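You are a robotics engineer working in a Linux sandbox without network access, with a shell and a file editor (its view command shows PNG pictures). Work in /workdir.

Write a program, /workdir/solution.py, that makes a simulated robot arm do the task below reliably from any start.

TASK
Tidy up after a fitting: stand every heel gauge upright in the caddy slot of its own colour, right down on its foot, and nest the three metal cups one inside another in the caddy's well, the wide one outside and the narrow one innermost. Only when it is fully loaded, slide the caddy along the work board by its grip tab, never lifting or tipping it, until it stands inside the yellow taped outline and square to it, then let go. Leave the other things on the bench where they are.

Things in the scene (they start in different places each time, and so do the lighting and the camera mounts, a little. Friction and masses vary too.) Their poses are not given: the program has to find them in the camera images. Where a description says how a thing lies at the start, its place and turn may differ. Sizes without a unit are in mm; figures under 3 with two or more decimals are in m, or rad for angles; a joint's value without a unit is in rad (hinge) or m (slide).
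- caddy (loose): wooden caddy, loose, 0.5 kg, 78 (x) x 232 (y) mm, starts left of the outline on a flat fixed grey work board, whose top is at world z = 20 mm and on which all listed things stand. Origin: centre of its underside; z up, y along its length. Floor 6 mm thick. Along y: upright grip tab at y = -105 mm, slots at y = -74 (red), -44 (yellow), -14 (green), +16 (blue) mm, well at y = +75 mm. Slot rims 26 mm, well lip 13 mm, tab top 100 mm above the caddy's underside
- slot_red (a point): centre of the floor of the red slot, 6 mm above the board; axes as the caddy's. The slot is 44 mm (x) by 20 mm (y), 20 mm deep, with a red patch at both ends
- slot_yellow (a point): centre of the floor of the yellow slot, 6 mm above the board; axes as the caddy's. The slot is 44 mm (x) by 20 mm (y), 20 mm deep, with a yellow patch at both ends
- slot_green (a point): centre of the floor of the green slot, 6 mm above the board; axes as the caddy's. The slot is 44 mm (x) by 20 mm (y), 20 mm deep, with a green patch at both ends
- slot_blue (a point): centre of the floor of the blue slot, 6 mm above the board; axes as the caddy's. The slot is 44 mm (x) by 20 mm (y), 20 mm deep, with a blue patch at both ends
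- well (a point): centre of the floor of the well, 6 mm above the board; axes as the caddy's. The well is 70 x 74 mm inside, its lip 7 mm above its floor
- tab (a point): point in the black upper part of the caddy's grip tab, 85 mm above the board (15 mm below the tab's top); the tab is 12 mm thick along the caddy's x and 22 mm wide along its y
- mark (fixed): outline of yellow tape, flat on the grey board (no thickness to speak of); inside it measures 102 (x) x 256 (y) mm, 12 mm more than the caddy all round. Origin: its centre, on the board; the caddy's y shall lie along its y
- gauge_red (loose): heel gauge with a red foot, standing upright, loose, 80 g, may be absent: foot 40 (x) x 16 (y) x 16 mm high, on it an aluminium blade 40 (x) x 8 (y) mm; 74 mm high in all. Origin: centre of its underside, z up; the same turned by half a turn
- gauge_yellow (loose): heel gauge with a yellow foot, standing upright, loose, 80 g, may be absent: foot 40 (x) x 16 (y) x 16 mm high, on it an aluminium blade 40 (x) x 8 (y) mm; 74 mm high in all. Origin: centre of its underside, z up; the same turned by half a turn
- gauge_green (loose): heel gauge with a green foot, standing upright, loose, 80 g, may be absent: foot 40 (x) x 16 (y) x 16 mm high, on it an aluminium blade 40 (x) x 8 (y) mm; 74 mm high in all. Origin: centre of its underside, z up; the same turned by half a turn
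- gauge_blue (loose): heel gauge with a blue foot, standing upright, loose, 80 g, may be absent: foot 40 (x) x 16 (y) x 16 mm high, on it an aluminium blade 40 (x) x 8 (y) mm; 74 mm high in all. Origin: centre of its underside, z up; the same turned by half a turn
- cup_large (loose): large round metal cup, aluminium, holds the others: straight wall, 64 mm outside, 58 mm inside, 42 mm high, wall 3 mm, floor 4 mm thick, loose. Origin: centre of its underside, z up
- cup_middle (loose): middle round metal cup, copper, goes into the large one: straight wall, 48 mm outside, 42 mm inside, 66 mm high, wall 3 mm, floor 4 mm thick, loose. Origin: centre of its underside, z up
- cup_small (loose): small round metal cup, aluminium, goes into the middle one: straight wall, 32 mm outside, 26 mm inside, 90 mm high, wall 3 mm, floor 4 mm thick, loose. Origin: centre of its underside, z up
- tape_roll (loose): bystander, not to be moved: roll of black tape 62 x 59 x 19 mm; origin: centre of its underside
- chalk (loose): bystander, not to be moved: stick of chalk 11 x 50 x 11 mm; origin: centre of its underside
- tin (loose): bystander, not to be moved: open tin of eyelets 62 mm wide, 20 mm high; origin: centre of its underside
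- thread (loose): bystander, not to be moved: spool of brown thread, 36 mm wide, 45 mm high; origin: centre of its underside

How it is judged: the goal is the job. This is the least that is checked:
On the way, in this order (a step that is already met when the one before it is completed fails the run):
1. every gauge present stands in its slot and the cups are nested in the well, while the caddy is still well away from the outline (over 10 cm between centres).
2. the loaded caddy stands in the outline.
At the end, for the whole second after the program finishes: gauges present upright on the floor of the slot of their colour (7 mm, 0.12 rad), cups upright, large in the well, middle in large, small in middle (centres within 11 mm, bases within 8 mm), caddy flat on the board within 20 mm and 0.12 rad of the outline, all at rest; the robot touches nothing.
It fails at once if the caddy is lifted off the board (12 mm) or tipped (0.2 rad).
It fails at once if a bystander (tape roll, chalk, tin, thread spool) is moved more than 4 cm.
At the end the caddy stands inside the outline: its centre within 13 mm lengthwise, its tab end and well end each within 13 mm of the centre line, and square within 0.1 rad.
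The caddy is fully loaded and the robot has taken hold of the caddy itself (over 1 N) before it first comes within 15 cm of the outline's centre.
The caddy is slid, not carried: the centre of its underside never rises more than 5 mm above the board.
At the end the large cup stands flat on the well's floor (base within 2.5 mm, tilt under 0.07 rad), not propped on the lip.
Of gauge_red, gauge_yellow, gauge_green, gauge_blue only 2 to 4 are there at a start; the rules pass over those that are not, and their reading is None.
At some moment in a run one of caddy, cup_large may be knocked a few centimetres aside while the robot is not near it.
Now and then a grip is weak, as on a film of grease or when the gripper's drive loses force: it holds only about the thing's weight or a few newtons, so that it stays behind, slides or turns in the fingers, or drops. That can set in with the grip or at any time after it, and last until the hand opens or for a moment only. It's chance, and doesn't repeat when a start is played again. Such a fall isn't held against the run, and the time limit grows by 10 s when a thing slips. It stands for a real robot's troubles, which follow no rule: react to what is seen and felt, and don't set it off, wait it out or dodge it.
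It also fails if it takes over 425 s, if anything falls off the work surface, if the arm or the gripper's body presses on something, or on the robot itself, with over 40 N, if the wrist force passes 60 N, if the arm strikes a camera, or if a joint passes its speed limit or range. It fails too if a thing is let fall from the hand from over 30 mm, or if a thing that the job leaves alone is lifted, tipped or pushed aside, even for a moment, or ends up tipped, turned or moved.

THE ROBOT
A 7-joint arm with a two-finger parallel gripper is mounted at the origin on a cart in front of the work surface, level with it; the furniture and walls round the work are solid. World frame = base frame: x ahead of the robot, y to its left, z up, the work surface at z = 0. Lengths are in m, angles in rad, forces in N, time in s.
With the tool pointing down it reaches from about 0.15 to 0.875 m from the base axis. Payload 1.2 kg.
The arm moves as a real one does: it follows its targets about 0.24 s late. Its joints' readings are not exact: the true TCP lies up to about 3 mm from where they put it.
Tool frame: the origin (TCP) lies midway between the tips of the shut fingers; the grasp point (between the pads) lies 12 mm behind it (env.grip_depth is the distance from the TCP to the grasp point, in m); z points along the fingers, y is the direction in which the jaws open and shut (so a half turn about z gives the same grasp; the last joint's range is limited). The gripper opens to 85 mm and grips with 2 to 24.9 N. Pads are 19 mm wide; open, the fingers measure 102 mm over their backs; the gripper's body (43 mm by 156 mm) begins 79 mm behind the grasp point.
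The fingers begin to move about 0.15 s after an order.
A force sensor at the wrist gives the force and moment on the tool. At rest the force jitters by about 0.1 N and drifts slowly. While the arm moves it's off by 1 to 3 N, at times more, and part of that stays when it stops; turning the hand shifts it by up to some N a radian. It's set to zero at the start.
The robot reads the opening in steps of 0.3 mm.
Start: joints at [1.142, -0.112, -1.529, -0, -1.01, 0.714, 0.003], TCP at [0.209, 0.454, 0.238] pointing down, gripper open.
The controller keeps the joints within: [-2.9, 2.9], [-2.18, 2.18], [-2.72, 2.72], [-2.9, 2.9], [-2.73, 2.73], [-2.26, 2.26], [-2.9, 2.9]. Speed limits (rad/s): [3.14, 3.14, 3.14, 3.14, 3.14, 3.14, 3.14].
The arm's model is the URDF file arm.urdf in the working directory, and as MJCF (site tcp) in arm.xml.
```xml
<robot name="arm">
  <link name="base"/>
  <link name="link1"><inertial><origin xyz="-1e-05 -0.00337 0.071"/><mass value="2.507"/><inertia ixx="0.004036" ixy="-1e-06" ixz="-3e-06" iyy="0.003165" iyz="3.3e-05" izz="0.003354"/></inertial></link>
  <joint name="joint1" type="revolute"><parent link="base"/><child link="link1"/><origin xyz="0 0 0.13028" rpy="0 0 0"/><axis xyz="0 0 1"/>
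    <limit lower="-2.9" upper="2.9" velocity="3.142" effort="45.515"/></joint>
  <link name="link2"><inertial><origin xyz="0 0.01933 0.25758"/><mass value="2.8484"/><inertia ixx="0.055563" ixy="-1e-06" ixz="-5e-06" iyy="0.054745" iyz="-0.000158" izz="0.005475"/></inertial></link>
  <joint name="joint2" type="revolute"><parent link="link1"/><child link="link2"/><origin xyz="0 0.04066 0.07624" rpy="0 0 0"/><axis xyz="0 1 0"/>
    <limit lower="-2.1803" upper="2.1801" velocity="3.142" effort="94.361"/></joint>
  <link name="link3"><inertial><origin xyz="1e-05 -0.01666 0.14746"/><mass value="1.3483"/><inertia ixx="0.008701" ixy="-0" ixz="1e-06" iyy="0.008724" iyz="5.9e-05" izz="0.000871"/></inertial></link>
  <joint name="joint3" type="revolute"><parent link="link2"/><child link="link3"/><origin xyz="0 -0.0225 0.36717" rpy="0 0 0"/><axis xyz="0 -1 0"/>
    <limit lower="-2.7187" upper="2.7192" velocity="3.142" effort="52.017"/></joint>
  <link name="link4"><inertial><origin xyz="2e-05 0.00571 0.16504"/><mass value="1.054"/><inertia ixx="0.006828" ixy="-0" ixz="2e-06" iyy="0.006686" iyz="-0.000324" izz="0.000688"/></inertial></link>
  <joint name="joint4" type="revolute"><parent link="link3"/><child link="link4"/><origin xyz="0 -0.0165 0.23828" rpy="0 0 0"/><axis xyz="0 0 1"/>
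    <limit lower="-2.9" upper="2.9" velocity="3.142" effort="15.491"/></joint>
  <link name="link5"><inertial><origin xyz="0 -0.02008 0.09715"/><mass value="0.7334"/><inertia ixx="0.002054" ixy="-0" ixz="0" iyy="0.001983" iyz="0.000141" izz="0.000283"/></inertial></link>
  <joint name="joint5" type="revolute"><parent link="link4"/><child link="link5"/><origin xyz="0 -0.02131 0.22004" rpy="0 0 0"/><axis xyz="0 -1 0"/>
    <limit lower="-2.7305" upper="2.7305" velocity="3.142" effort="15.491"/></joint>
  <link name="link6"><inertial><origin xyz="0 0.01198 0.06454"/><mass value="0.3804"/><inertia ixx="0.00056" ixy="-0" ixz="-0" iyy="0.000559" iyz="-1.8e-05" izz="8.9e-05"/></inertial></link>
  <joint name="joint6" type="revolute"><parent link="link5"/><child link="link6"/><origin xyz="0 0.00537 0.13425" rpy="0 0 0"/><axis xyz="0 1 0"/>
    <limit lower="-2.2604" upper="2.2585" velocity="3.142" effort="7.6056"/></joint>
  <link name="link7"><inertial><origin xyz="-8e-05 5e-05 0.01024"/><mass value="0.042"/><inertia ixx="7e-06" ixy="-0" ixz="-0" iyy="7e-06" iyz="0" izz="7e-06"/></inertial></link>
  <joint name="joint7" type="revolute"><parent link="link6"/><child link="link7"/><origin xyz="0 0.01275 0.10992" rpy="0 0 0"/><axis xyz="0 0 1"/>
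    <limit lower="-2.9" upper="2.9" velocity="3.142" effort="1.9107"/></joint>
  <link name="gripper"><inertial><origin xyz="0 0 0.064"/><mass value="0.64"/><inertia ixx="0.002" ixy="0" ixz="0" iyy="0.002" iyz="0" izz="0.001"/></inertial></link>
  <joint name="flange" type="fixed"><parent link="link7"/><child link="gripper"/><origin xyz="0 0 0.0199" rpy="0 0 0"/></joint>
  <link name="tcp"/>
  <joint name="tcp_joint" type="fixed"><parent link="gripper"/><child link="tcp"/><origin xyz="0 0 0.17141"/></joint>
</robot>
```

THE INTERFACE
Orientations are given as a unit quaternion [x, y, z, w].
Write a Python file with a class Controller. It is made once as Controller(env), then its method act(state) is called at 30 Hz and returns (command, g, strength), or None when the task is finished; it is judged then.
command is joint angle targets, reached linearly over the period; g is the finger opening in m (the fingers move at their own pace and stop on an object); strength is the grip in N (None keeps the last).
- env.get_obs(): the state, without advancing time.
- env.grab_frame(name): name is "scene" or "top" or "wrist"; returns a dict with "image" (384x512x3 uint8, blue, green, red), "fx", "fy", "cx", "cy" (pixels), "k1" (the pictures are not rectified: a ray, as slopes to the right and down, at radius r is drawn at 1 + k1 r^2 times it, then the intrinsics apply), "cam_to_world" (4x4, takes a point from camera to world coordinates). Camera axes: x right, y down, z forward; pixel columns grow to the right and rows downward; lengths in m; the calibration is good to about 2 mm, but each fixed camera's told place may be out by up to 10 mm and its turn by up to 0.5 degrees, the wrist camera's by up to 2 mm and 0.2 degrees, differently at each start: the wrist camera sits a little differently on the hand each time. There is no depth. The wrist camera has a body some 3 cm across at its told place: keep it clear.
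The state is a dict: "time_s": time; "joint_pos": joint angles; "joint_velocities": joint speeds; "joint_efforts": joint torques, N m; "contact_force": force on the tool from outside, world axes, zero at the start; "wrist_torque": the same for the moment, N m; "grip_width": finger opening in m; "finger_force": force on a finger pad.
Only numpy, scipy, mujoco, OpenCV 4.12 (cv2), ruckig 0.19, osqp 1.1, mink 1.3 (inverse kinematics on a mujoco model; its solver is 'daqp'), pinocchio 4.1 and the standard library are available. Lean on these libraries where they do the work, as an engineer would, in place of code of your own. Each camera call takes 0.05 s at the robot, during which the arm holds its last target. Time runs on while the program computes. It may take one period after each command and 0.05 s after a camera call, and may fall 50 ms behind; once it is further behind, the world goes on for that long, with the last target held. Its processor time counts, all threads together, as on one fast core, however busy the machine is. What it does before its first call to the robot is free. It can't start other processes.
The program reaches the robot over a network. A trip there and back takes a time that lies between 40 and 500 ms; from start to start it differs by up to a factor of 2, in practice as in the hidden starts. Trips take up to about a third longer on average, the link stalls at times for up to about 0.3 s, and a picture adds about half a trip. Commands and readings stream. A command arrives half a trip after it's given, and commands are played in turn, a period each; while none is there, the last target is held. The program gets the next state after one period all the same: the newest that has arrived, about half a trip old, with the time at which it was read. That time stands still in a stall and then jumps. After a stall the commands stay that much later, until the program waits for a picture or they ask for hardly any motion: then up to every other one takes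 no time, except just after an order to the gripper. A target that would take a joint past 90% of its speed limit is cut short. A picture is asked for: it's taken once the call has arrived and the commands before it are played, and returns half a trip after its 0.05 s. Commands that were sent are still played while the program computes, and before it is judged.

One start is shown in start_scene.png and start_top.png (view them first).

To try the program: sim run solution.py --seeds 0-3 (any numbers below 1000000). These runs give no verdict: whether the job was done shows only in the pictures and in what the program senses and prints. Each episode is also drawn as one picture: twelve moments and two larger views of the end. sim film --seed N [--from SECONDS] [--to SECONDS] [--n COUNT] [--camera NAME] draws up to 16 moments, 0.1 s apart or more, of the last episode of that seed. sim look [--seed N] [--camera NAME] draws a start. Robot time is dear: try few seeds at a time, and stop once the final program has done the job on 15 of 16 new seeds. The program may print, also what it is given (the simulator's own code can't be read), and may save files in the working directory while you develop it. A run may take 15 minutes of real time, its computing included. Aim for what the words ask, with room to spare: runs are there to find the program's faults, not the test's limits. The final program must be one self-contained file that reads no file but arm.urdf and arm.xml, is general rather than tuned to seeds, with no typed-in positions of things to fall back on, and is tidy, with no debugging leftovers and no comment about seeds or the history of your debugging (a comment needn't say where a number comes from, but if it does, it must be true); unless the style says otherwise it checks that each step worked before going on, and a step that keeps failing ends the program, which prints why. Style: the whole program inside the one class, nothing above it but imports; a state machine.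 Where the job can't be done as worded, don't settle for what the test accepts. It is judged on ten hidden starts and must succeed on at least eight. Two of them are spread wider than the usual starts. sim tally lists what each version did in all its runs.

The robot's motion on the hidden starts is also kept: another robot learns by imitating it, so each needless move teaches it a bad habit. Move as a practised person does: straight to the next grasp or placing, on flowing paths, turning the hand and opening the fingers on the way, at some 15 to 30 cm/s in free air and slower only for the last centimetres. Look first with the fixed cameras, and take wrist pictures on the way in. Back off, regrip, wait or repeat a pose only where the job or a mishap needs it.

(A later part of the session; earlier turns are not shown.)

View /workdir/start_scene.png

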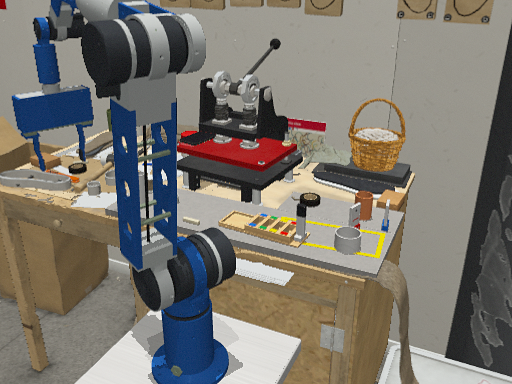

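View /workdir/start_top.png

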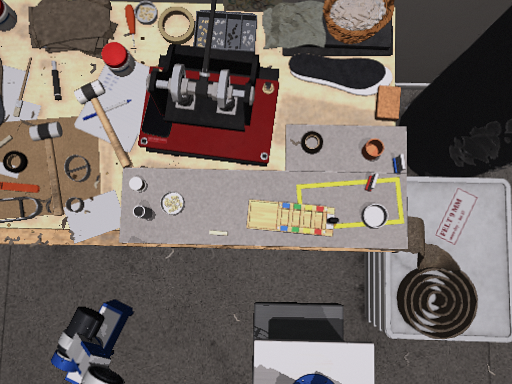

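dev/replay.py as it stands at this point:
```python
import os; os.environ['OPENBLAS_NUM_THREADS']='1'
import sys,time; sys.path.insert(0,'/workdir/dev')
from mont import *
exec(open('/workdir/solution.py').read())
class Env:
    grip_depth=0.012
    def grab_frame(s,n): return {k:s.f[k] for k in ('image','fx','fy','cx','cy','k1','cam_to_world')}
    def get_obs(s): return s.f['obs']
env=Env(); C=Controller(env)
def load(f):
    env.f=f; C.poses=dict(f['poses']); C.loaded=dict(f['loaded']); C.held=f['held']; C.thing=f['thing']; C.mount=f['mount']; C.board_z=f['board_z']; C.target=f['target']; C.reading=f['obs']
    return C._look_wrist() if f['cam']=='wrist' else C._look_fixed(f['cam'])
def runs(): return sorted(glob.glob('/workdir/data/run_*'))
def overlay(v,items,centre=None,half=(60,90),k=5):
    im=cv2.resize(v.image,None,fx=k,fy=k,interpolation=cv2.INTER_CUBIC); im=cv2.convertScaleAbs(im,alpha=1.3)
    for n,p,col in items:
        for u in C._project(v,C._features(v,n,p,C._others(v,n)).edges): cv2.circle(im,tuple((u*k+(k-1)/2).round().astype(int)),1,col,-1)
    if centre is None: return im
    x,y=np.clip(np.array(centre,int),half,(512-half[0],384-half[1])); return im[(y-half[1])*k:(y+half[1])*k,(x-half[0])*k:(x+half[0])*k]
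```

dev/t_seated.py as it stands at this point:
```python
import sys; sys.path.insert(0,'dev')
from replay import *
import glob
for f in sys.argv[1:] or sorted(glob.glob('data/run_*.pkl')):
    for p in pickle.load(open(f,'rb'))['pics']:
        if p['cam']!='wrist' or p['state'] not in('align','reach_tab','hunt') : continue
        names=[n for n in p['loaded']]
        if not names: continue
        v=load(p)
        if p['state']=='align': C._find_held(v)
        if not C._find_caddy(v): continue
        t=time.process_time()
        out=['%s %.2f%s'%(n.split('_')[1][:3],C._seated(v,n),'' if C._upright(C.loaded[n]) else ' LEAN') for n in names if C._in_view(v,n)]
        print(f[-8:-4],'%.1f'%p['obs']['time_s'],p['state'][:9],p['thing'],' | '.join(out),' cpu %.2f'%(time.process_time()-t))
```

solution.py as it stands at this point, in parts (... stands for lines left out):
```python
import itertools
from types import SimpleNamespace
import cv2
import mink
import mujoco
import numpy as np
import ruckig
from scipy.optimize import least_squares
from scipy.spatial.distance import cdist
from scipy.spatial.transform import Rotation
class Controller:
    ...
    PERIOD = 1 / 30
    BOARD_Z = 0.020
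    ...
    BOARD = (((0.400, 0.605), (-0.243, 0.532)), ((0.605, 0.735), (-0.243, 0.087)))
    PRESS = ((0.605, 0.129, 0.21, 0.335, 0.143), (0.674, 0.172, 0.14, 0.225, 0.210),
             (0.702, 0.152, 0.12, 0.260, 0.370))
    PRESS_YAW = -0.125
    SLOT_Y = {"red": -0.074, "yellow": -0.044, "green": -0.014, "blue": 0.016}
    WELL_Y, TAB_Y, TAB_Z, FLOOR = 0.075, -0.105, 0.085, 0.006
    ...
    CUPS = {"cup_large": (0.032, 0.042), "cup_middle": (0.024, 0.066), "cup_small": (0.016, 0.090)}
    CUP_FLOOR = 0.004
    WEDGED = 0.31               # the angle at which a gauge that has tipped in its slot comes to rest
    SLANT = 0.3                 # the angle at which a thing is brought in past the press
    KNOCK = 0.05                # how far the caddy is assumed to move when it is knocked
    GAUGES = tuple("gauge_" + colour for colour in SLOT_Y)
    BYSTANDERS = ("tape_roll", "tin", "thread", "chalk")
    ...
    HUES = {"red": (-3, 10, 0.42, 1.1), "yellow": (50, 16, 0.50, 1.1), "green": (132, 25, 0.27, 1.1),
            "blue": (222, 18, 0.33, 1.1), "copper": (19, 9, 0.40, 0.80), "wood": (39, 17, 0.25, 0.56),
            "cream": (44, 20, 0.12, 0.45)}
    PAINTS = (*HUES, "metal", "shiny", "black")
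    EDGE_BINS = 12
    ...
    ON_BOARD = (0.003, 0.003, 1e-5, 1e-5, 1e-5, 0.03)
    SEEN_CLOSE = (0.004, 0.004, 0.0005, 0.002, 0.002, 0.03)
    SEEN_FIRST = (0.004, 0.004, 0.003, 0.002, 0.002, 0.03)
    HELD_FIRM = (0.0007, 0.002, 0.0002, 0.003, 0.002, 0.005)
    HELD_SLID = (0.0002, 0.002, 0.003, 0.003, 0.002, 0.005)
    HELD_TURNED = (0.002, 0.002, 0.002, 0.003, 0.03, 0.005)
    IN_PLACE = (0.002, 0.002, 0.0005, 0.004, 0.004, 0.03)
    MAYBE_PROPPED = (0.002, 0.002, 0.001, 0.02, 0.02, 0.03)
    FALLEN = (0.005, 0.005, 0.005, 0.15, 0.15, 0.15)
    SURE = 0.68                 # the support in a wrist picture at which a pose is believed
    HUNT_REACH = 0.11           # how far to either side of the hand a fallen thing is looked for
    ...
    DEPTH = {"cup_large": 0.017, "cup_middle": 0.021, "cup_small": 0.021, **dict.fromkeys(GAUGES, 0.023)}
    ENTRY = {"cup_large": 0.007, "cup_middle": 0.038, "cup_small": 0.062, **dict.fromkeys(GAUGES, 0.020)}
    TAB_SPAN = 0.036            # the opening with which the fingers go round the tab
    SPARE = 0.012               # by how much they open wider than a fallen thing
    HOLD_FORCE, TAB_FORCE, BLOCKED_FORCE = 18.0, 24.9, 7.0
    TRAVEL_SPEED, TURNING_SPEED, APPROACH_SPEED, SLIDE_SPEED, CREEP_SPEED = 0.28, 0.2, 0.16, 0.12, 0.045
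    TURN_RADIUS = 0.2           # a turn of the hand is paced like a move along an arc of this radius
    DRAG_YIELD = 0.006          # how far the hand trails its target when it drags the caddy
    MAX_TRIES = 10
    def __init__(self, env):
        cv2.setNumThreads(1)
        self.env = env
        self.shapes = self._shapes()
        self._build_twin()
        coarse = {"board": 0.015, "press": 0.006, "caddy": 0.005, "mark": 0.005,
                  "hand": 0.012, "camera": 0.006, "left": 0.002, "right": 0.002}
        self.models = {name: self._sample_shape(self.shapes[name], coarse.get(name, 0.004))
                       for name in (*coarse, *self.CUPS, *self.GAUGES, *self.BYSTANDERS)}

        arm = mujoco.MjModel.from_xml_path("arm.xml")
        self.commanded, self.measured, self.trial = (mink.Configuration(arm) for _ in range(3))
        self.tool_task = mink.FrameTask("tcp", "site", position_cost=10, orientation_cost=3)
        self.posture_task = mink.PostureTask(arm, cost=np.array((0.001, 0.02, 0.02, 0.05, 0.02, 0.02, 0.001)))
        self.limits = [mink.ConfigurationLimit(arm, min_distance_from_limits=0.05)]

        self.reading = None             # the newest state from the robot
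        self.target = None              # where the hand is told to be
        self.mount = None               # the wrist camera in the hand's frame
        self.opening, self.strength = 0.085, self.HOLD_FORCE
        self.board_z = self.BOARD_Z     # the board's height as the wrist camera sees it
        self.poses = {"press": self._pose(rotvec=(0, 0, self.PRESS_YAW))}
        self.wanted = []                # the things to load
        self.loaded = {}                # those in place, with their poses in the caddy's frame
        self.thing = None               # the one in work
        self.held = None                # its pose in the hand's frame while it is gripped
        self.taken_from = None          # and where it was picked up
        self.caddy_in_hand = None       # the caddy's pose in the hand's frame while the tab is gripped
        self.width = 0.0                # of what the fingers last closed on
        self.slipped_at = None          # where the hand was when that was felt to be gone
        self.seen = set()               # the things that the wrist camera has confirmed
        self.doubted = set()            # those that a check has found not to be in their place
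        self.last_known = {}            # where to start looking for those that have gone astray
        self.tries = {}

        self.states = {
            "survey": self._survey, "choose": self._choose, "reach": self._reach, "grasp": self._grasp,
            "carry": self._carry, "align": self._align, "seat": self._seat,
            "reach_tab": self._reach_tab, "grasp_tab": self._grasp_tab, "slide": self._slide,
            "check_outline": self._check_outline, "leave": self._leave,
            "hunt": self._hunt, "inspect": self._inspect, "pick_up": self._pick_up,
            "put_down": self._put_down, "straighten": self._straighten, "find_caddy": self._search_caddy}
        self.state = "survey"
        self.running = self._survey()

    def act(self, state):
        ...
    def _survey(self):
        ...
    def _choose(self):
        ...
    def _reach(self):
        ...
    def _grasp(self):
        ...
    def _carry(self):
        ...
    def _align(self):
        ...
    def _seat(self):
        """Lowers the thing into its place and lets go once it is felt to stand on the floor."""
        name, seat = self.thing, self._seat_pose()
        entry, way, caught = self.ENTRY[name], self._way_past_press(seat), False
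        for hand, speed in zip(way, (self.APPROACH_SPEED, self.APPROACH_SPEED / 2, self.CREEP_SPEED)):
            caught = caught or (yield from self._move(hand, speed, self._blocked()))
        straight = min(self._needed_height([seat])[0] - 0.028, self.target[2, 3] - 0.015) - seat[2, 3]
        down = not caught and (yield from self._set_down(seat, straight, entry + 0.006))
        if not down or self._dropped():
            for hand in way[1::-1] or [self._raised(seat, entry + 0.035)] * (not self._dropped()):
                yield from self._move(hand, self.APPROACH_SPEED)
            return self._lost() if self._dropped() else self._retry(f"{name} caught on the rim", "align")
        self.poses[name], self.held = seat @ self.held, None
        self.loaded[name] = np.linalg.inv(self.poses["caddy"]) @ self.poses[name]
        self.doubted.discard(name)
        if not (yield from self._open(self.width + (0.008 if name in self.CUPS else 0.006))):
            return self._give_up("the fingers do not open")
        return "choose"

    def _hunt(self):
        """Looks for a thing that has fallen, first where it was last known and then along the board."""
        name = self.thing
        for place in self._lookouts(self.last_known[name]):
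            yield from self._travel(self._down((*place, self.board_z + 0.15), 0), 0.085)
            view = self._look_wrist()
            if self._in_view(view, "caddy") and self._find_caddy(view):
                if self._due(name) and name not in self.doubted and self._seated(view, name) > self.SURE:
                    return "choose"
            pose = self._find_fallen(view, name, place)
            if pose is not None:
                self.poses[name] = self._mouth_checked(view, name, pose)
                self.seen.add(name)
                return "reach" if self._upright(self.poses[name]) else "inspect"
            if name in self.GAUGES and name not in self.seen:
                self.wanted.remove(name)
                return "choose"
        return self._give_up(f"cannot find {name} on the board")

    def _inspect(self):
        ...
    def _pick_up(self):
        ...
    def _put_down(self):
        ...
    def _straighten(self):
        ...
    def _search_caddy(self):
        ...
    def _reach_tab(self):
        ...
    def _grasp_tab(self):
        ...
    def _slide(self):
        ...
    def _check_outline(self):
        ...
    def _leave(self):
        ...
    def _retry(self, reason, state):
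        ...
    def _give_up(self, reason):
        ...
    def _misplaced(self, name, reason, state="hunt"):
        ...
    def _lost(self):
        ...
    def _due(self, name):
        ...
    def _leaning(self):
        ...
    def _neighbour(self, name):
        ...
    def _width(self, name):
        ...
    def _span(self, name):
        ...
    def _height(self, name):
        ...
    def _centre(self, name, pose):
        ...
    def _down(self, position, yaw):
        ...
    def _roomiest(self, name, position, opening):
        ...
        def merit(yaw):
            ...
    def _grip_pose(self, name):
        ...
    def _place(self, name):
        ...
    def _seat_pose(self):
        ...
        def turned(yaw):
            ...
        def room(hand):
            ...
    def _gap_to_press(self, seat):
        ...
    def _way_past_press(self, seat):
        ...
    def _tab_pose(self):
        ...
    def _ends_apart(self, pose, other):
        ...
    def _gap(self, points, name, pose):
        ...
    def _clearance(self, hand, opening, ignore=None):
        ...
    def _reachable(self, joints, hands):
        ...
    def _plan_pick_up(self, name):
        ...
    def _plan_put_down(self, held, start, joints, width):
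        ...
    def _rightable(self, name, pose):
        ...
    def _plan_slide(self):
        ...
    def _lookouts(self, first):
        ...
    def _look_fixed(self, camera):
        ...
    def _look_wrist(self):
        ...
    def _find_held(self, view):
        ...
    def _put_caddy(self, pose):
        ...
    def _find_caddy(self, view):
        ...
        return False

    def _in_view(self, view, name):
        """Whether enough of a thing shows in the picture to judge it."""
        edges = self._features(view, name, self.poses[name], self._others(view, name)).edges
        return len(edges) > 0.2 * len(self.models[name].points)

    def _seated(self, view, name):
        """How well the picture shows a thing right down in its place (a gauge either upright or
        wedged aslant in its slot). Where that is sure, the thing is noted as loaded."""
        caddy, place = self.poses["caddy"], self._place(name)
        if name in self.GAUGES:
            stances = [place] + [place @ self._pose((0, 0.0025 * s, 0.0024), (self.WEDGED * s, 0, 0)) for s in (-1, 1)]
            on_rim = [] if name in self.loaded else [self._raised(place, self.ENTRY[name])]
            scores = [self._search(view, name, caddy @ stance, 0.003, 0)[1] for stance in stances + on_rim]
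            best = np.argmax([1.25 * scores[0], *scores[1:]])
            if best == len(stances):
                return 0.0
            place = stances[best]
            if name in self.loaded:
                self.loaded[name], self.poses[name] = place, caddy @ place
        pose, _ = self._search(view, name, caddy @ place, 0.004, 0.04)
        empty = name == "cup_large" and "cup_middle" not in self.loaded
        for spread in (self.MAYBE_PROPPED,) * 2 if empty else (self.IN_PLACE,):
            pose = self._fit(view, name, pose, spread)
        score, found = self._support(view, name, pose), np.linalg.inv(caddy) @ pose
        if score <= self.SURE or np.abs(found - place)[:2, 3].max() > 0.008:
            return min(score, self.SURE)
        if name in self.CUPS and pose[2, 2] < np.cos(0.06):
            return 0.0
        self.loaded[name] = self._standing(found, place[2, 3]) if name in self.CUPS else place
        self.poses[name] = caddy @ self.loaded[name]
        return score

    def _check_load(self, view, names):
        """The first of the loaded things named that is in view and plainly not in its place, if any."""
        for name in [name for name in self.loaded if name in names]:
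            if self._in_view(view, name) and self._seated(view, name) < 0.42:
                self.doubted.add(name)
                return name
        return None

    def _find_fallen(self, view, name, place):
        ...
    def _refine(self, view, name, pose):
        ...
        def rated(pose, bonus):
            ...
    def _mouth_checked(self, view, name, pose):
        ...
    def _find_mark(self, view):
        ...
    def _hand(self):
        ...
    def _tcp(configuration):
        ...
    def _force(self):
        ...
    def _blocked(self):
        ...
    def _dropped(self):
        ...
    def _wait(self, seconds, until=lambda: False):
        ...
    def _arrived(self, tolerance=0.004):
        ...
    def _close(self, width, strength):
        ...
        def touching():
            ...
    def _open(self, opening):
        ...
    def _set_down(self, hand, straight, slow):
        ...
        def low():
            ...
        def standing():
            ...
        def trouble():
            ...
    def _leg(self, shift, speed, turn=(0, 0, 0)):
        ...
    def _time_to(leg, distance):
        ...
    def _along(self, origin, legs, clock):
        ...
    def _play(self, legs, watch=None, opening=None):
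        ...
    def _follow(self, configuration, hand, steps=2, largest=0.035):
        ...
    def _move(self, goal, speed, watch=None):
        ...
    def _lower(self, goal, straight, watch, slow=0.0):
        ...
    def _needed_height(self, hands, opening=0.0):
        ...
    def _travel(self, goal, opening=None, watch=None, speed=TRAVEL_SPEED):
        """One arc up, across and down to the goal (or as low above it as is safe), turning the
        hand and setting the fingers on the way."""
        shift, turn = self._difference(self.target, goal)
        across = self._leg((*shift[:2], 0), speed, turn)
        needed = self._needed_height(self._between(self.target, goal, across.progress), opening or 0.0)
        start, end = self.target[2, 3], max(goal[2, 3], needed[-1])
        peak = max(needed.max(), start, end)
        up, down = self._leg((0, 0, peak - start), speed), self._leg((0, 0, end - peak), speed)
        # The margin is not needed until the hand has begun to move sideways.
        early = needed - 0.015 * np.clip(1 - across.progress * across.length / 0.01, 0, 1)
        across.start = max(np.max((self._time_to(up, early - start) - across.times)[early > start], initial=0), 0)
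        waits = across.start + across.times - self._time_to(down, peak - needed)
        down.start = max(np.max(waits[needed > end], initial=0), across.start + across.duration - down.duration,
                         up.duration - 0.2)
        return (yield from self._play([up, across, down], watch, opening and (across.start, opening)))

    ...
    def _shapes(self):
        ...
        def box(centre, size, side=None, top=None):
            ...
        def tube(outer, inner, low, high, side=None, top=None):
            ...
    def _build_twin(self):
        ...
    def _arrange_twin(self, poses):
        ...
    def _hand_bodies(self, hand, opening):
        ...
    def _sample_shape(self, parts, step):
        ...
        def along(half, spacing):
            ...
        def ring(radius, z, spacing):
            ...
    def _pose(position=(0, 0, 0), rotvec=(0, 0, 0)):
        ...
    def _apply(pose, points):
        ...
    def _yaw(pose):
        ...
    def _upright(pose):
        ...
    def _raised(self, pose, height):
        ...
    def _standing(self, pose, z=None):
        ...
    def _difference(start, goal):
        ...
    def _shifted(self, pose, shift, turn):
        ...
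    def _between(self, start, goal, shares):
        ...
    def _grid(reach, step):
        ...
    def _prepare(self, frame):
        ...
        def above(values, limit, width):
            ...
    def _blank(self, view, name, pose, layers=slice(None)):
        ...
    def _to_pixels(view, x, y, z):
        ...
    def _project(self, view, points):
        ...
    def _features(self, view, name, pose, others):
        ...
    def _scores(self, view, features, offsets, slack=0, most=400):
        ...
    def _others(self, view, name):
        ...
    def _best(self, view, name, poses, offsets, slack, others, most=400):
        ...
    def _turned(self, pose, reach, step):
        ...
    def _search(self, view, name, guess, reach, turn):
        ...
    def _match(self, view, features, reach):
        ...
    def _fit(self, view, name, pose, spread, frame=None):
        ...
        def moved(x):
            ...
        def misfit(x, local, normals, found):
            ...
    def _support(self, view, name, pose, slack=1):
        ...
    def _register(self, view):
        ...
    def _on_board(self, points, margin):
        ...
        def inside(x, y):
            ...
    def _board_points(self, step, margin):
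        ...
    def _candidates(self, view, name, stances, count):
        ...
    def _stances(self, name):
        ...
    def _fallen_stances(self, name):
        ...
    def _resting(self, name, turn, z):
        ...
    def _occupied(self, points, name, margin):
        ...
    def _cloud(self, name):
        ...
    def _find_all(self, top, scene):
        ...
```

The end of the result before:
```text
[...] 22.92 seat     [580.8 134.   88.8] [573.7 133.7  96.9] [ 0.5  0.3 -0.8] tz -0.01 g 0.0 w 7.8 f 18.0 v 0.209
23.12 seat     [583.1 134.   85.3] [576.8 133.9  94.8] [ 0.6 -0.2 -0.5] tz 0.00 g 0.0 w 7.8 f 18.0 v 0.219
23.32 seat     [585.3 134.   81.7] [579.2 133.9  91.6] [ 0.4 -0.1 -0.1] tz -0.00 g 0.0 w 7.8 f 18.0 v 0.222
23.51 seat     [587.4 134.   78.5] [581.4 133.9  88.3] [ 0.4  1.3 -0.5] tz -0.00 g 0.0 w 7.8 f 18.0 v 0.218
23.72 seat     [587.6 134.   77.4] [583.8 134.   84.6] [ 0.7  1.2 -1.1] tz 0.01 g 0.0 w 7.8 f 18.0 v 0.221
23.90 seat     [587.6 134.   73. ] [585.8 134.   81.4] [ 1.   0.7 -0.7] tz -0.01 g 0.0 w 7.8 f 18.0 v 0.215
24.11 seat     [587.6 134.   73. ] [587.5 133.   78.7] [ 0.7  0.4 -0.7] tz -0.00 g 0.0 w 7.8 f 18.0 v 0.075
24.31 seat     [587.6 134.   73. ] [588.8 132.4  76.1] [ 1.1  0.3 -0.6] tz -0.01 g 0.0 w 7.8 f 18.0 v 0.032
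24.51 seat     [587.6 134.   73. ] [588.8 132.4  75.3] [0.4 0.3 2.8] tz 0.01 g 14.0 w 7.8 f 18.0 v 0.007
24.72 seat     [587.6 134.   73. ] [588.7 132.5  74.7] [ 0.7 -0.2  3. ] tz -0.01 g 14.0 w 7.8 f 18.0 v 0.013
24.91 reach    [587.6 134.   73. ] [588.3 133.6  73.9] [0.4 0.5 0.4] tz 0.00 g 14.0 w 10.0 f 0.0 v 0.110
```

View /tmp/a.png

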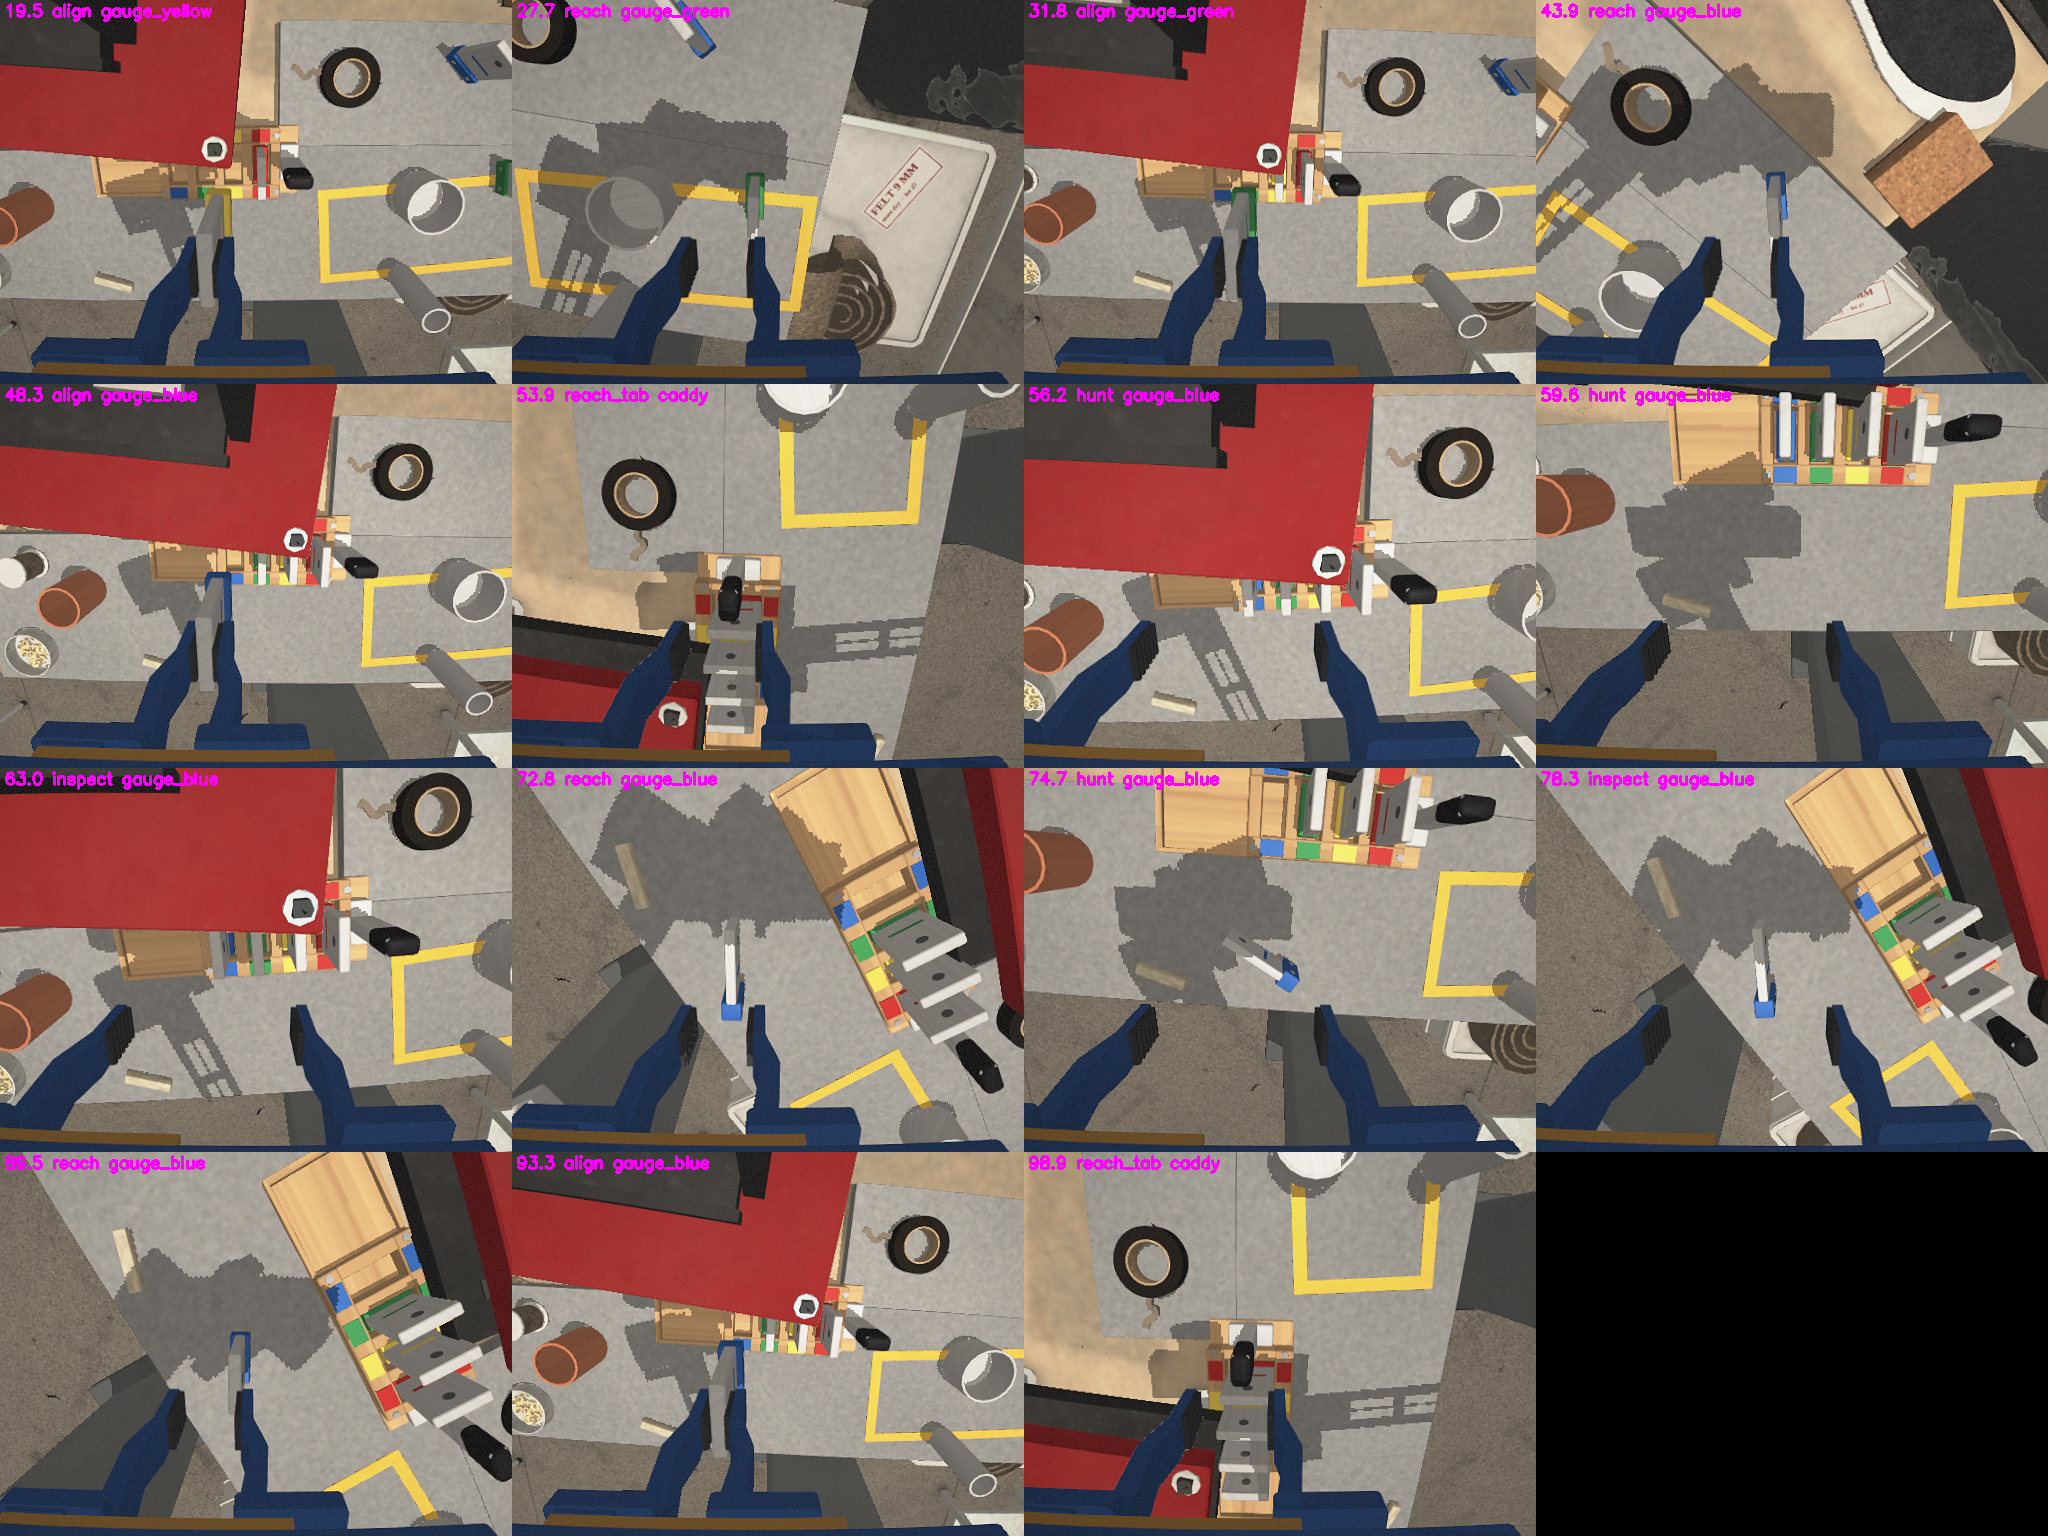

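```bash
cd /workdir && cat > dev/t_tab.py <<'E'
import sys; sys.path.insert(0,'dev')
from replay import *
import glob
print(len(C.models['gauge_red'].points))
for f in sorted(glob.glob('data/run_*.pkl')):
    for p in pickle.load(open(f,'rb'))['pics']:
        if p['state']!='reach_tab': continue
        v=load(p)
        if not C._find_caddy(v): continue
        out=[]
        for n in list(C.loaded):
            if n not in C.GAUGES: continue
            iv=C._in_view(v,n); sc=C._seated(v,n); q=C._search(v,n,C.poses['caddy']@C._place(n),.003,0)[0]
            F=C._features(v,n,q,C._others(v,n)); u=C._project(v,F.spots).round().astype(int)
            val=v.layers[F.layers,u[:,1],u[:,0]]
            out.append('%s%s %.2f/%.2f e%d '%(n[6],'*'*iv,sc,C._support(v,n,q),len(F.edges))+','.join('%s%d:%.1f'%(C.PAINTS[l-12][0],(F.layers==l).sum(),val[F.layers==l].mean()) for l in np.unique(F.layers)))
        print(f[-8:-4],'%.0f'%p['obs']['time_s'],' | '.join(out))
E
python dev/t_tab.py
```

```text
212
0320 92 r* 0.76/0.91 e65 r3:1.0,m18:0.9,s5:1.0 | y* 0.89/0.90 e52 m16:1.0,s5:1.0 | g* 0.94/0.90 e53 m16:1.0,s5:1.0 | b 0.76/0.72 e19 m14:1.0
2472 73 r* 0.93/0.95 e59 r3:1.0,m19:0.9,s5:1.0 | y* 0.96/0.93 e54 m16:1.0,s5:1.0 | g* 0.96/0.96 e48 m12:1.0,s5:1.0 | b 0.88/0.86 e25 m12:1.0
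2473 50 y* 0.90/0.85 e74 y5:1.0,m24:1.0,s5:1.0 | g* 0.97/0.94 e50 m12:1.0,s5:1.0
e8de 107 r* 0.94/0.94 e63 r3:1.0,m19:0.8,s5:1.0 | y* 0.92/0.91 e52 m16:1.0,s5:1.0 | g* 0.94/0.93 e48 m12:1.0,s5:1.0 | b 0.78/0.80 e23 m12:1.0
896b 97 g* 0.90/0.91 e78 g5:0.8,m24:1.0,s5:1.0 | b 0.86/0.86 e30 m12:1.0,s2:1.0
896b 103 g 0.90/0.84 e39 g6:0.8,m9:0.9 | b 0.17/0.17 e0 
896b 105 g* 0.93/0.93 e79 g5:0.8,m29:0.9,s5:1.0 | b* 0.75/0.61 e12 m5:0.8
8a52 68 r* 0.94/0.96 e65 r3:1.0,m19:0.9,s5:1.0 | y* 1.00/0.91 e54 m16:1.0,s5:1.0 | g* 0.95/0.96 e48 m12:1.0,s5:1.0 | b* 0.94/0.95 e46 m12:1.0,s5:1.0
8a52 74 r* 0.91/0.93 e84 r5:0.8,m20:1.0,s5:1.0 | y* 0.90/0.71 e26 y1:1.0,m16:0.7 | g 0.83/0.90 e22 g1:1.0,m2:1.0 | b 0.17/0.17 e0 
8a52 75 r* 0.86/0.85 e104 r5:0.6,m24:1.0,s5:1.0 | y* 1.00/0.61 e82 y2:0.2,m21:1.0,s5:1.0 | g* 0.56/0.59 e90 g3:0.1,m19:0.9,s5:1.0 | b* 0.67/0.70 e16 b1:1.0,m8:1.0
8a52 87 r* 0.96/0.95 e58 r3:1.0,m19:0.8,s5:1.0 | y* 1.00/0.96 e52 m16:1.0,s5:1.0 | b 0.94/0.94 e23 m12:1.0 | g* 0.96/0.96 e48 m12:1.0,s5:1.0
d607 57 r* 0.84/0.85 e109 r6:0.6,m25:1.0,s5:0.9 | y* 0.79/0.80 e73 m22:0.9,s5:0.5 | g* 0.87/0.83 e59 m16:1.0,s5:1.0 | b* 0.92/0.48 e37 m22:0.7
8002 54 r* 0.89/0.90 e75 r2:1.0,m16:0.9,s5:1.0 | y* 0.99/1.01 e53 m21:1.0,s4:1.0 | g* 0.98/0.97 e45 m17:1.0,s5:1.0 | b* 0.28/0.73 e41 m12:1.0,s5:0.7
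8002 99 r* 0.95/0.78 e113 r6:0.7,m24:0.9,s5:1.0 | y* 1.00/1.00 e53 m21:0.9,s4:1.0 | g* 0.51/0.45 e78 g3:0.2,m23:0.9,s5:1.0 | b* 0.94/0.52 e78 b3:0.2,m19:0.6,s5:1.0
```

```bash
cd /workdir && python - <<'E'
exec(open('dev/ed.py').read())
rep('''        self.doubted = set()            # those that a check has found not to be in their place
''','''        self.cleared = set()            # those that were missed, but then found to be in their place
''')
rep("        self.doubted.discard(name)\n","")
rep('''                if self._due(name) and name not in self.doubted and self._seated(view, name) > self.SURE:
                    return "choose"''','''                if self._due(name) and self._seated(view, name) > self.SURE:
                    self.cleared.add(name)
                    return "choose"''')
rep('''            if self._in_view(view, name) and self._seated(view, name) < 0.42:
                self.doubted.add(name)
                return name''','''            if self._in_view(view, name) and self._seated(view, name) < 0.35 and name not in self.cleared:
                return name''')
rep('''        empty = name == "cup_large" and "cup_middle" not in self.loaded
        for spread in (self.MAYBE_PROPPED,) * 2 if empty else (self.IN_PLACE,):
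            pose = self._fit(view, name, pose, spread)
''','''        empty = name == "cup_large" and "cup_middle" not in self.loaded
        for spread in (self.MAYBE_PROPPED,) * 2 if empty else (self.IN_PLACE,):
            fitted = self._fit(view, name, pose, spread)
            pose = max((fitted, pose), key=lambda option: self._support(view, name, option)) if name in self.GAUGES else fitted
''')
rep('''        down.start = max(np.max(waits[needed > end], initial=0), across.start + across.duration - down.duration,
                         up.duration - 0.2)''','''        down.start = max(np.max(waits[needed > end], initial=0), up.duration - 0.2,
                         across.start + across.duration + 0.15 - down.duration)''')
save()
E
grep -n "def _seated" -A32 solution.py
```

```text
732:    def _seated(self, view, name):
733-        """How well the picture shows a thing right down in its place (a gauge either upright or
734-        wedged aslant in its slot). Where that is sure, the thing is noted as loaded."""
735-        caddy, place = self.poses["caddy"], self._place(name)
736-        if name in self.GAUGES:
737-            stances = [place] + [place @ self._pose((0, 0.0025 * s, 0.0024), (self.WEDGED * s, 0, 0)) for s in (-1, 1)]
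738-            on_rim = [] if name in self.loaded else [self._raised(place, self.ENTRY[name])]
739-            scores = [self._search(view, name, caddy @ stance, 0.003, 0)[1] for stance in stances + on_rim]
740-            best = np.argmax([1.25 * scores[0], *scores[1:]])
741-            if best == len(stances):
742-                return 0.0
743-            place = stances[best]
744-            if name in self.loaded:
745-                self.loaded[name], self.poses[name] = place, caddy @ place
746-        pose, _ = self._search(view, name, caddy @ place, 0.004, 0.04)
747-        empty = name == "cup_large" and "cup_middle" not in self.loaded
748-        for spread in (self.MAYBE_PROPPED,) * 2 if empty else (self.IN_PLACE,):
749-            fitted = self._fit(view, name, pose, spread)
750-            pose = max((fitted, pose), key=lambda option: self._support(view, name, option)) if name in self.GAUGES else fitted
751-        score, found = self._support(view, name, pose), np.linalg.inv(caddy) @ pose
752-        if score <= self.SURE or np.abs(found - place)[:2, 3].max() > 0.008:
753-            return min(score, self.SURE)
754-        if name in self.CUPS and pose[2, 2] < np.cos(0.06):
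755-            return 0.0
756-        self.loaded[name] = self._standing(found, place[2, 3]) if name in self.CUPS else place
757-        self.poses[name] = caddy @ self.loaded[name]
758-        return score
759-
760-    def _check_load(self, view, names):
761-        """The first of the loaded things named that is in view and plainly not in its place, if any."""
762-        for name in [name for name in self.loaded if name in names]:
763-            if self._in_view(view, name) and self._seated(view, name) < 0.35 and name not in self.cleared:
764-                return name
```

```bash
cd /workdir && python - <<'E'
exec(open('dev/ed.py').read())
between('''    def _seated(self, view, name):''','''    def _check_load''','''    def _seated(self, view, name):
        """How well the picture shows a thing right down in its place. Where that is sure, the
        thing is noted as loaded."""
        place, score = self._cup_in_place(view, name) if name in self.CUPS else self._gauge_in_slot(view, name)
        if score > self.SURE or (name in self.GAUGES and name in self.loaded):
            self.loaded[name], self.poses[name] = place, self.poses["caddy"] @ place
        return score

    def _cup_in_place(self, view, name):
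        """A cup's pose in the caddy and the support for it; none if the cup is propped."""
        caddy, place = self.poses["caddy"], self._place(name)
        pose, _ = self._search(view, name, caddy @ place, 0.004, 0)
        empty = name == "cup_large" and "cup_middle" not in self.loaded
        for spread in (self.MAYBE_PROPPED,) * 2 if empty else (self.IN_PLACE,):
            pose = self._fit(view, name, pose, spread)
        score, found = self._support(view, name, pose), np.linalg.inv(caddy) @ pose
        if score <= self.SURE or np.abs(found - place)[:2, 3].max() > 0.008:
            return place, min(score, self.SURE)
        return self._standing(found, place[2, 3]), score * (pose[2, 2] > np.cos(0.06))

    def _gauge_in_slot(self, view, name):
        """A gauge's pose in the caddy, upright or wedged aslant, and the support for it; none if
        a gauge that was not felt to reach the floor seems rather to stand on the slot's rim."""
        caddy, place = self.poses["caddy"], self._place(name)
        stances = [place] + [place @ self._pose((0, 0.0025 * s, 0.0024), (self.WEDGED * s, 0, 0)) for s in (-1, 1)]
        on_rim = [] if name in self.loaded else [self._raised(place, self.ENTRY[name])]
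        results = [self._search(view, name, caddy @ stance, 0.003, 0) for stance in stances + on_rim]
        best = np.argmax([score * (1.25 if i == 0 else 1) for i, (_, score) in enumerate(results)])
        if best == len(stances):
            return place, 0.0
        poses = results[best][0], self._fit(view, name, results[best][0], self.IN_PLACE)
        return stances[best], max(self._support(view, name, pose) for pose in poses)

''')
save()
E
python dev/t_seated.py | grep -E "LEAN| 0\.[0-6]"; python - <<'E'
import pickle,glob,numpy as np
# survey error against the wrist camera, and knocks
for f in sorted(glob.glob('/workdir/data/run_*.pkl')):
    P=[p for p in pickle.load(open(f,'rb'))['pics'] if p['state']!='survey']
    c=np.array([p['poses']['caddy'][:2,3] for p in P if 'caddy' in p['poses'] and p['thing']!='caddy'])*1e3
    d=np.diff(c,axis=0); print(f[-8:-4],c[0].round(),[x.round().tolist() for x in d if np.linalg.norm(x)>8])
E
```

```text
0320 17.9 align cup_middle lar 0.82  cpu 0.03
0320 29.6 align cup_small lar 0.88 | mid 0.92  cpu 0.04
0320 40.1 align gauge_red lar 0.95 | mid 0.91 | sma 0.99  cpu 0.07
0320 49.8 align gauge_yellow lar 0.87 | mid 0.89 | sma 1.00 | red 0.97  cpu 0.09
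0320 51.1 align gauge_yellow lar 0.87 | mid 0.91 | sma 0.98 | red 0.89  cpu 0.09
0320 60.6 align gauge_green lar 0.88 | mid 0.91 | sma 0.99 | red 0.86 | yel 0.91  cpu 0.10
0320 64.8 align gauge_green lar 0.92 | mid 0.94 | sma 0.99 | red 0.87 | yel 0.90  cpu 0.10
0320 66.7 align gauge_green lar 0.87 | mid 0.84 | sma 0.99 | red 0.94 | yel 0.87  cpu 0.10
0320 71.2 align gauge_green lar 0.86 | mid 0.81 | sma 0.97 | red 0.92 | yel 0.96  cpu 0.10
0320 80.4 align gauge_blue lar 0.87 | mid 0.85 | sma 0.99 | red 0.88 | yel 0.87 | gre 0.92  cpu 0.12
0320 84.5 align gauge_blue lar 0.85 | mid 0.85 | sma 0.93 | red 0.92 | yel 0.84 | gre 0.93  cpu 0.12
0320 86.3 align gauge_blue lar 0.75 | mid 0.80 | sma 0.97 | red 0.92 | yel 0.93 | gre 0.95  cpu 0.11
0320 92.4 reach_tab caddy red 0.91 | yel 0.90 | gre 0.94  cpu 0.07
2472 20.5 align cup_middle lar 0.66  cpu 0.03
2472 29.1 align cup_small lar 0.79 | mid 0.91  cpu 0.04
2472 39.7 align gauge_red lar 0.94 | mid 0.96 | sma 0.98  cpu 0.06
2472 48.7 align gauge_yellow lar 0.95 | mid 0.96 | sma 0.97 | red 0.82  cpu 0.08
2472 57.9 align gauge_green lar 0.91 | mid 0.94 | sma 0.98 | red 0.65 | yel 0.81  cpu 0.10
2472 67.3 align gauge_blue lar 0.87 | mid 0.92 | sma 0.92 | red 0.88 | yel 0.64 | gre 0.88  cpu 0.12
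2472 72.6 reach_tab caddy red 0.95 | yel 0.96 | gre 0.96  cpu 0.07
2473 19.0 align cup_middle lar 0.93  cpu 0.03
2473 28.5 align cup_small lar 0.94 | mid 0.95  cpu 0.04
2473 37.8 align gauge_yellow lar 0.99 | mid 0.96 | sma 1.00  cpu 0.06
2473 45.7 align gauge_green lar 0.97 | mid 0.98 | sma 0.98 | yel 0.84  cpu 0.09
2473 50.4 reach_tab caddy yel 0.90 | gre 0.97  cpu 0.04
9288 18.2 align cup_middle lar 0.91  cpu 0.03
9288 28.8 align cup_small lar 0.92 | mid 0.95  cpu 0.04
9288 38.2 align gauge_red lar 0.94 | mid 0.89 | sma 0.98  cpu 0.07
9288 39.2 hunt gauge_red lar 0.94 | mid 0.92 | sma 0.98  cpu 0.07
6599 27.2 hunt cup_middle lar 0.89  cpu 0.03
cf85 18.1 align cup_middle lar 0.92  cpu 0.03
cf85 27.5 align cup_small lar 0.94 | mid 0.96  cpu 0.04
cf85 36.5 align gauge_red lar 0.94 | mid 0.96 | sma 0.98  cpu 0.06
cf85 37.8 hunt gauge_red lar 0.92 | mid 0.92 | sma 0.98  cpu 0.06
e8de 18.5 hunt cup_middle lar 0.95  cpu 0.03
e8de 48.8 align cup_middle lar 0.94  cpu 0.03
e8de 50.2 align cup_middle lar 0.95  cpu 0.03
e8de 60.1 hunt cup_small   cpu 0.00
e8de 65.4 align cup_small lar 0.95 | mid 0.98  cpu 0.04
e8de 75.1 align gauge_red lar 0.98 | mid 0.96 | sma 0.98  cpu 0.06
e8de 84.3 align gauge_yellow lar 0.98 | mid 0.97 | sma 0.97 | red 0.94  cpu 0.09
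e8de 92.8 align gauge_green lar 0.98 | mid 0.97 | sma 0.98 | red 0.93 | yel 0.94  cpu 0.11
e8de 102.0 align gauge_blue lar 0.98 | mid 0.97 | sma 0.98 | red 0.92 | yel 0.89 | gre 0.95  cpu 0.12
e8de 107.3 reach_tab caddy red 0.94 | yel 0.92 | gre 0.94  cpu 0.06
b78b 20.1 align cup_middle lar 0.80  cpu 0.03
b78b 30.8 align cup_small lar 0.77 | mid 0.93  cpu 0.04
b78b 41.6 align gauge_red lar 0.97 | mid 0.94 | sma 0.98  cpu 0.06
b78b 44.5 hunt gauge_red lar 0.97 | mid 0.98 | sma 0.99  cpu 0.06
b78b 49.4 hunt gauge_red lar 0.99 | mid 0.99  cpu 0.04
b78b 53.0 hunt gauge_red lar 0.87 | mid 0.96 | sma 0.86  cpu 0.05
b78b 56.9 hunt gauge_red   cpu 0.00
b78b 60.4 hunt gauge_red   cpu 0.00
b78b 66.5 hunt gauge_red   cpu 0.00
b78b 70.1 hunt gauge_red   cpu 0.00
b78b 73.8 hunt gauge_red   cpu 0.00
b78b 78.9 hunt gauge_red   cpu 0.00
b78b 82.4 hunt gauge_red   cpu 0.00
b78b 86.0 hunt gauge_red   cpu 0.00
b78b 89.9 hunt gauge_red   cpu 0.00
b78b 93.5 hunt gauge_red   cpu 0.00
b78b 97.7 hunt gauge_red lar 0.96 | mid 0.94 | sma 0.94  cpu 0.06
b78b 101.4 hunt gauge_red lar 0.97 | mid 0.92 | sma 0.96  cpu 0.06
b78b 105.1 hunt gauge_red lar 0.99 | mid 0.99  cpu 0.04
d1cb 17.7 align cup_middle lar 0.89  cpu 0.03
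d1cb 27.8 align cup_small lar 0.95 | mid 0.94  cpu 0.04
d1cb 38.5 hunt gauge_red   cpu 0.00
d1cb 41.8 hunt gauge_red   cpu 0.00
d1cb 47.1 align gauge_red lar 0.92 | mid 0.92 | sma 0.98  cpu 0.06
d1cb 55.6 align gauge_yellow lar 0.93 | mid 0.97 | sma 0.99 | red 0.92  cpu 0.08
d1cb 58.4 hunt gauge_yellow lar 0.95 | mid 0.97 | sma 0.99 | red 0.72  cpu 0.09
d1cb 76.7 align gauge_yellow lar 0.92 | mid 0.97 | sma 0.99 | red 0.93  cpu 0.08
d1cb 85.8 align gauge_green lar 0.93 | mid 0.99 | sma 0.98 | red 0.90 | yel 0.86  cpu 0.11
d1cb 88.2 hunt gauge_green lar 0.91 | mid 0.96 | sma 0.95 | red 0.55 | yel 0.74 LEAN  cpu 0.10
d1cb 106.2 align gauge_green lar 0.95 | mid 0.96 | sma 0.96 | red 0.65 | yel 0.90 LEAN  cpu 0.10
d1cb 114.6 align gauge_blue lar 0.90 | mid 0.98 | sma 0.86 | red 0.61 | yel 0.93 LEAN | gre 0.90 LEAN  cpu 0.12
d1cb 115.7 hunt gauge_blue lar 0.89 | mid 0.93 | sma 0.84 | red 0.60 | yel 0.92 LEAN | gre 0.87 LEAN  cpu 0.12
896b 21.1 align cup_middle lar 0.92  cpu 0.03
896b 32.1 align cup_small lar 0.93 | mid 0.95  cpu 0.04
896b 43.7 align gauge_green lar 0.91 | mid 0.93 | sma 0.97  cpu 0.06
896b 52.4 align gauge_blue lar 0.90 | mid 0.88 | sma 0.95 | gre 0.88 LEAN  cpu 0.08
896b 53.9 align gauge_blue lar 0.91 | mid 0.94 | sma 0.91 | gre 0.91 LEAN  cpu 0.08
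896b 56.4 align gauge_blue lar 0.87 | mid 0.93 | sma 0.79 | gre 0.92 LEAN  cpu 0.08
896b 63.1 hunt gauge_green lar 0.88 | mid 0.94 | sma 0.83  cpu 0.06
896b 82.5 align gauge_green lar 0.90 | mid 0.88 | sma 0.94  cpu 0.06
896b 91.1 align gauge_blue lar 0.90 | mid 0.95 | sma 0.91 | gre 0.84  cpu 0.08
896b 96.5 reach_tab caddy gre 0.91  cpu 0.03
896b 103.2 reach_tab caddy   cpu 0.00
896b 104.8 reach_tab caddy gre 0.94 | blu 0.75  cpu 0.04
8a52 16.3 align cup_middle lar 0.91  cpu 0.03
8a52 17.6 align cup_middle lar 0.96  cpu 0.03
8a52 26.4 align cup_small lar 0.97 | mid 0.96  cpu 0.04
8a52 35.6 align gauge_red lar 0.97 | mid 0.98 | sma 1.00  cpu 0.06
8a52 44.6 align gauge_yellow lar 0.97 | mid 0.98 | sma 0.99 | red 0.93  cpu 0.08
8a52 53.7 align gauge_green lar 0.95 | mid 0.96 | sma 0.94 | red 0.89 | yel 0.93  cpu 0.10
8a52 63.5 align gauge_blue lar 0.98 | mid 0.96 | sma 0.94 | red 0.90 | yel 0.96 | gre 0.94  cpu 0.12
8a52 68.5 reach_tab caddy red 0.96 | yel 1.00 | gre 0.96 | blu 0.95  cpu 0.08
8a52 74.0 reach_tab caddy red 0.93 | yel 0.81  cpu 0.05
8a52 75.4 reach_tab caddy red 0.86 | yel 1.00 | gre 0.95 | blu 0.70  cpu 0.09
8a52 77.6 hunt gauge_green lar 0.94 | mid 0.95 | sma 0.93 | red 0.84 | yel 0.91 | blu 0.92  cpu 0.11
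8a52 81.9 align gauge_green lar 0.93 | mid 0.96 | sma 0.84 | red 0.90 | yel 0.88 | blu 0.93  cpu 0.12
8a52 86.9 reach_tab caddy red 0.96 | yel 1.00 | gre 0.96  cpu 0.06
d607 24.1 align gauge_yellow red 0.88  cpu 0.02
d607 33.1 align gauge_green red 0.74 | yel 0.93  cpu 0.04
d607 45.9 align gauge_blue red 0.72 | yel 0.94 LEAN | gre 0.89  cpu 0.06
d607 56.8 reach_tab caddy red 0.85 | yel 0.80 | gre 0.83 | blu 0.55  cpu 0.09
69ba 17.8 align gauge_yellow red 0.97  cpu 0.02
69ba 19.4 align gauge_yellow red 0.89  cpu 0.02
69ba 21.7 align gauge_yellow red 0.84  cpu 0.02
69ba 30.3 hunt gauge_yellow red 1.00  cpu 0.02
69ba 53.2 align gauge_yellow red 0.88  cpu 0.02
69ba 55.6 align gauge_yellow red 0.85  cpu 0.02
69ba 64.3 hunt gauge_yellow red 0.99  cpu 0.02
69ba 82.0 align gauge_yellow red 0.88  cpu 0.02
69ba 84.3 align gauge_yellow red 0.85  cpu 0.02
8002 17.9 align gauge_yellow red 0.96  cpu 0.02
8002 19.5 align gauge_yellow red 0.89  cpu 0.02
8002 31.8 align gauge_green red 0.92  cpu 0.02
8002 48.3 align gauge_blue red 0.93 | yel 0.94 | gre 0.94  cpu 0.06
8002 53.9 reach_tab caddy red 0.90 | yel 1.01 | gre 0.97 | blu 0.73  cpu 0.09
8002 56.2 hunt gauge_blue red 0.96 | gre 0.86  cpu 0.04
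8002 59.6 hunt gauge_blue red 0.96 | yel 0.92 | gre 0.94  cpu 0.07
8002 74.7 hunt gauge_blue red 0.93 | yel 0.92 | gre 0.97  cpu 0.07
8002 93.3 align gauge_blue red 0.92 | yel 0.95 | gre 0.91  cpu 0.06
8002 98.9 reach_tab caddy red 0.95 | yel 1.00 | gre 0.45 | blu 0.58  cpu 0.09
0320 [548. 116.] [[-31.0, 5.0], [-12.0, 2.0], [-11.0, 3.0]]
2472 [531. 125.] []
2473 [454. 132.] []
9288 [517.  91.] []
6599 [527.  87.] [[11.0, 42.0]]
cf85 [517.  91.] []
e8de [527.  87.] [[10.0, 41.0]]
b78b [514. 143.] []
d1cb [520. 143.] [[-25.0, -11.0]]
896b [525. 170.] [[6.0, 31.0]]
8a52 [521. 155.] [[51.0, 6.0], [-4.0, -30.0]]
d607 [490. 154.] [[0.0, 110.0], [0.0, -110.0]]
69ba [546. 190.] [[43.0, -8.0]]
8002 [546. 190.] [[43.0, -8.0]]
```

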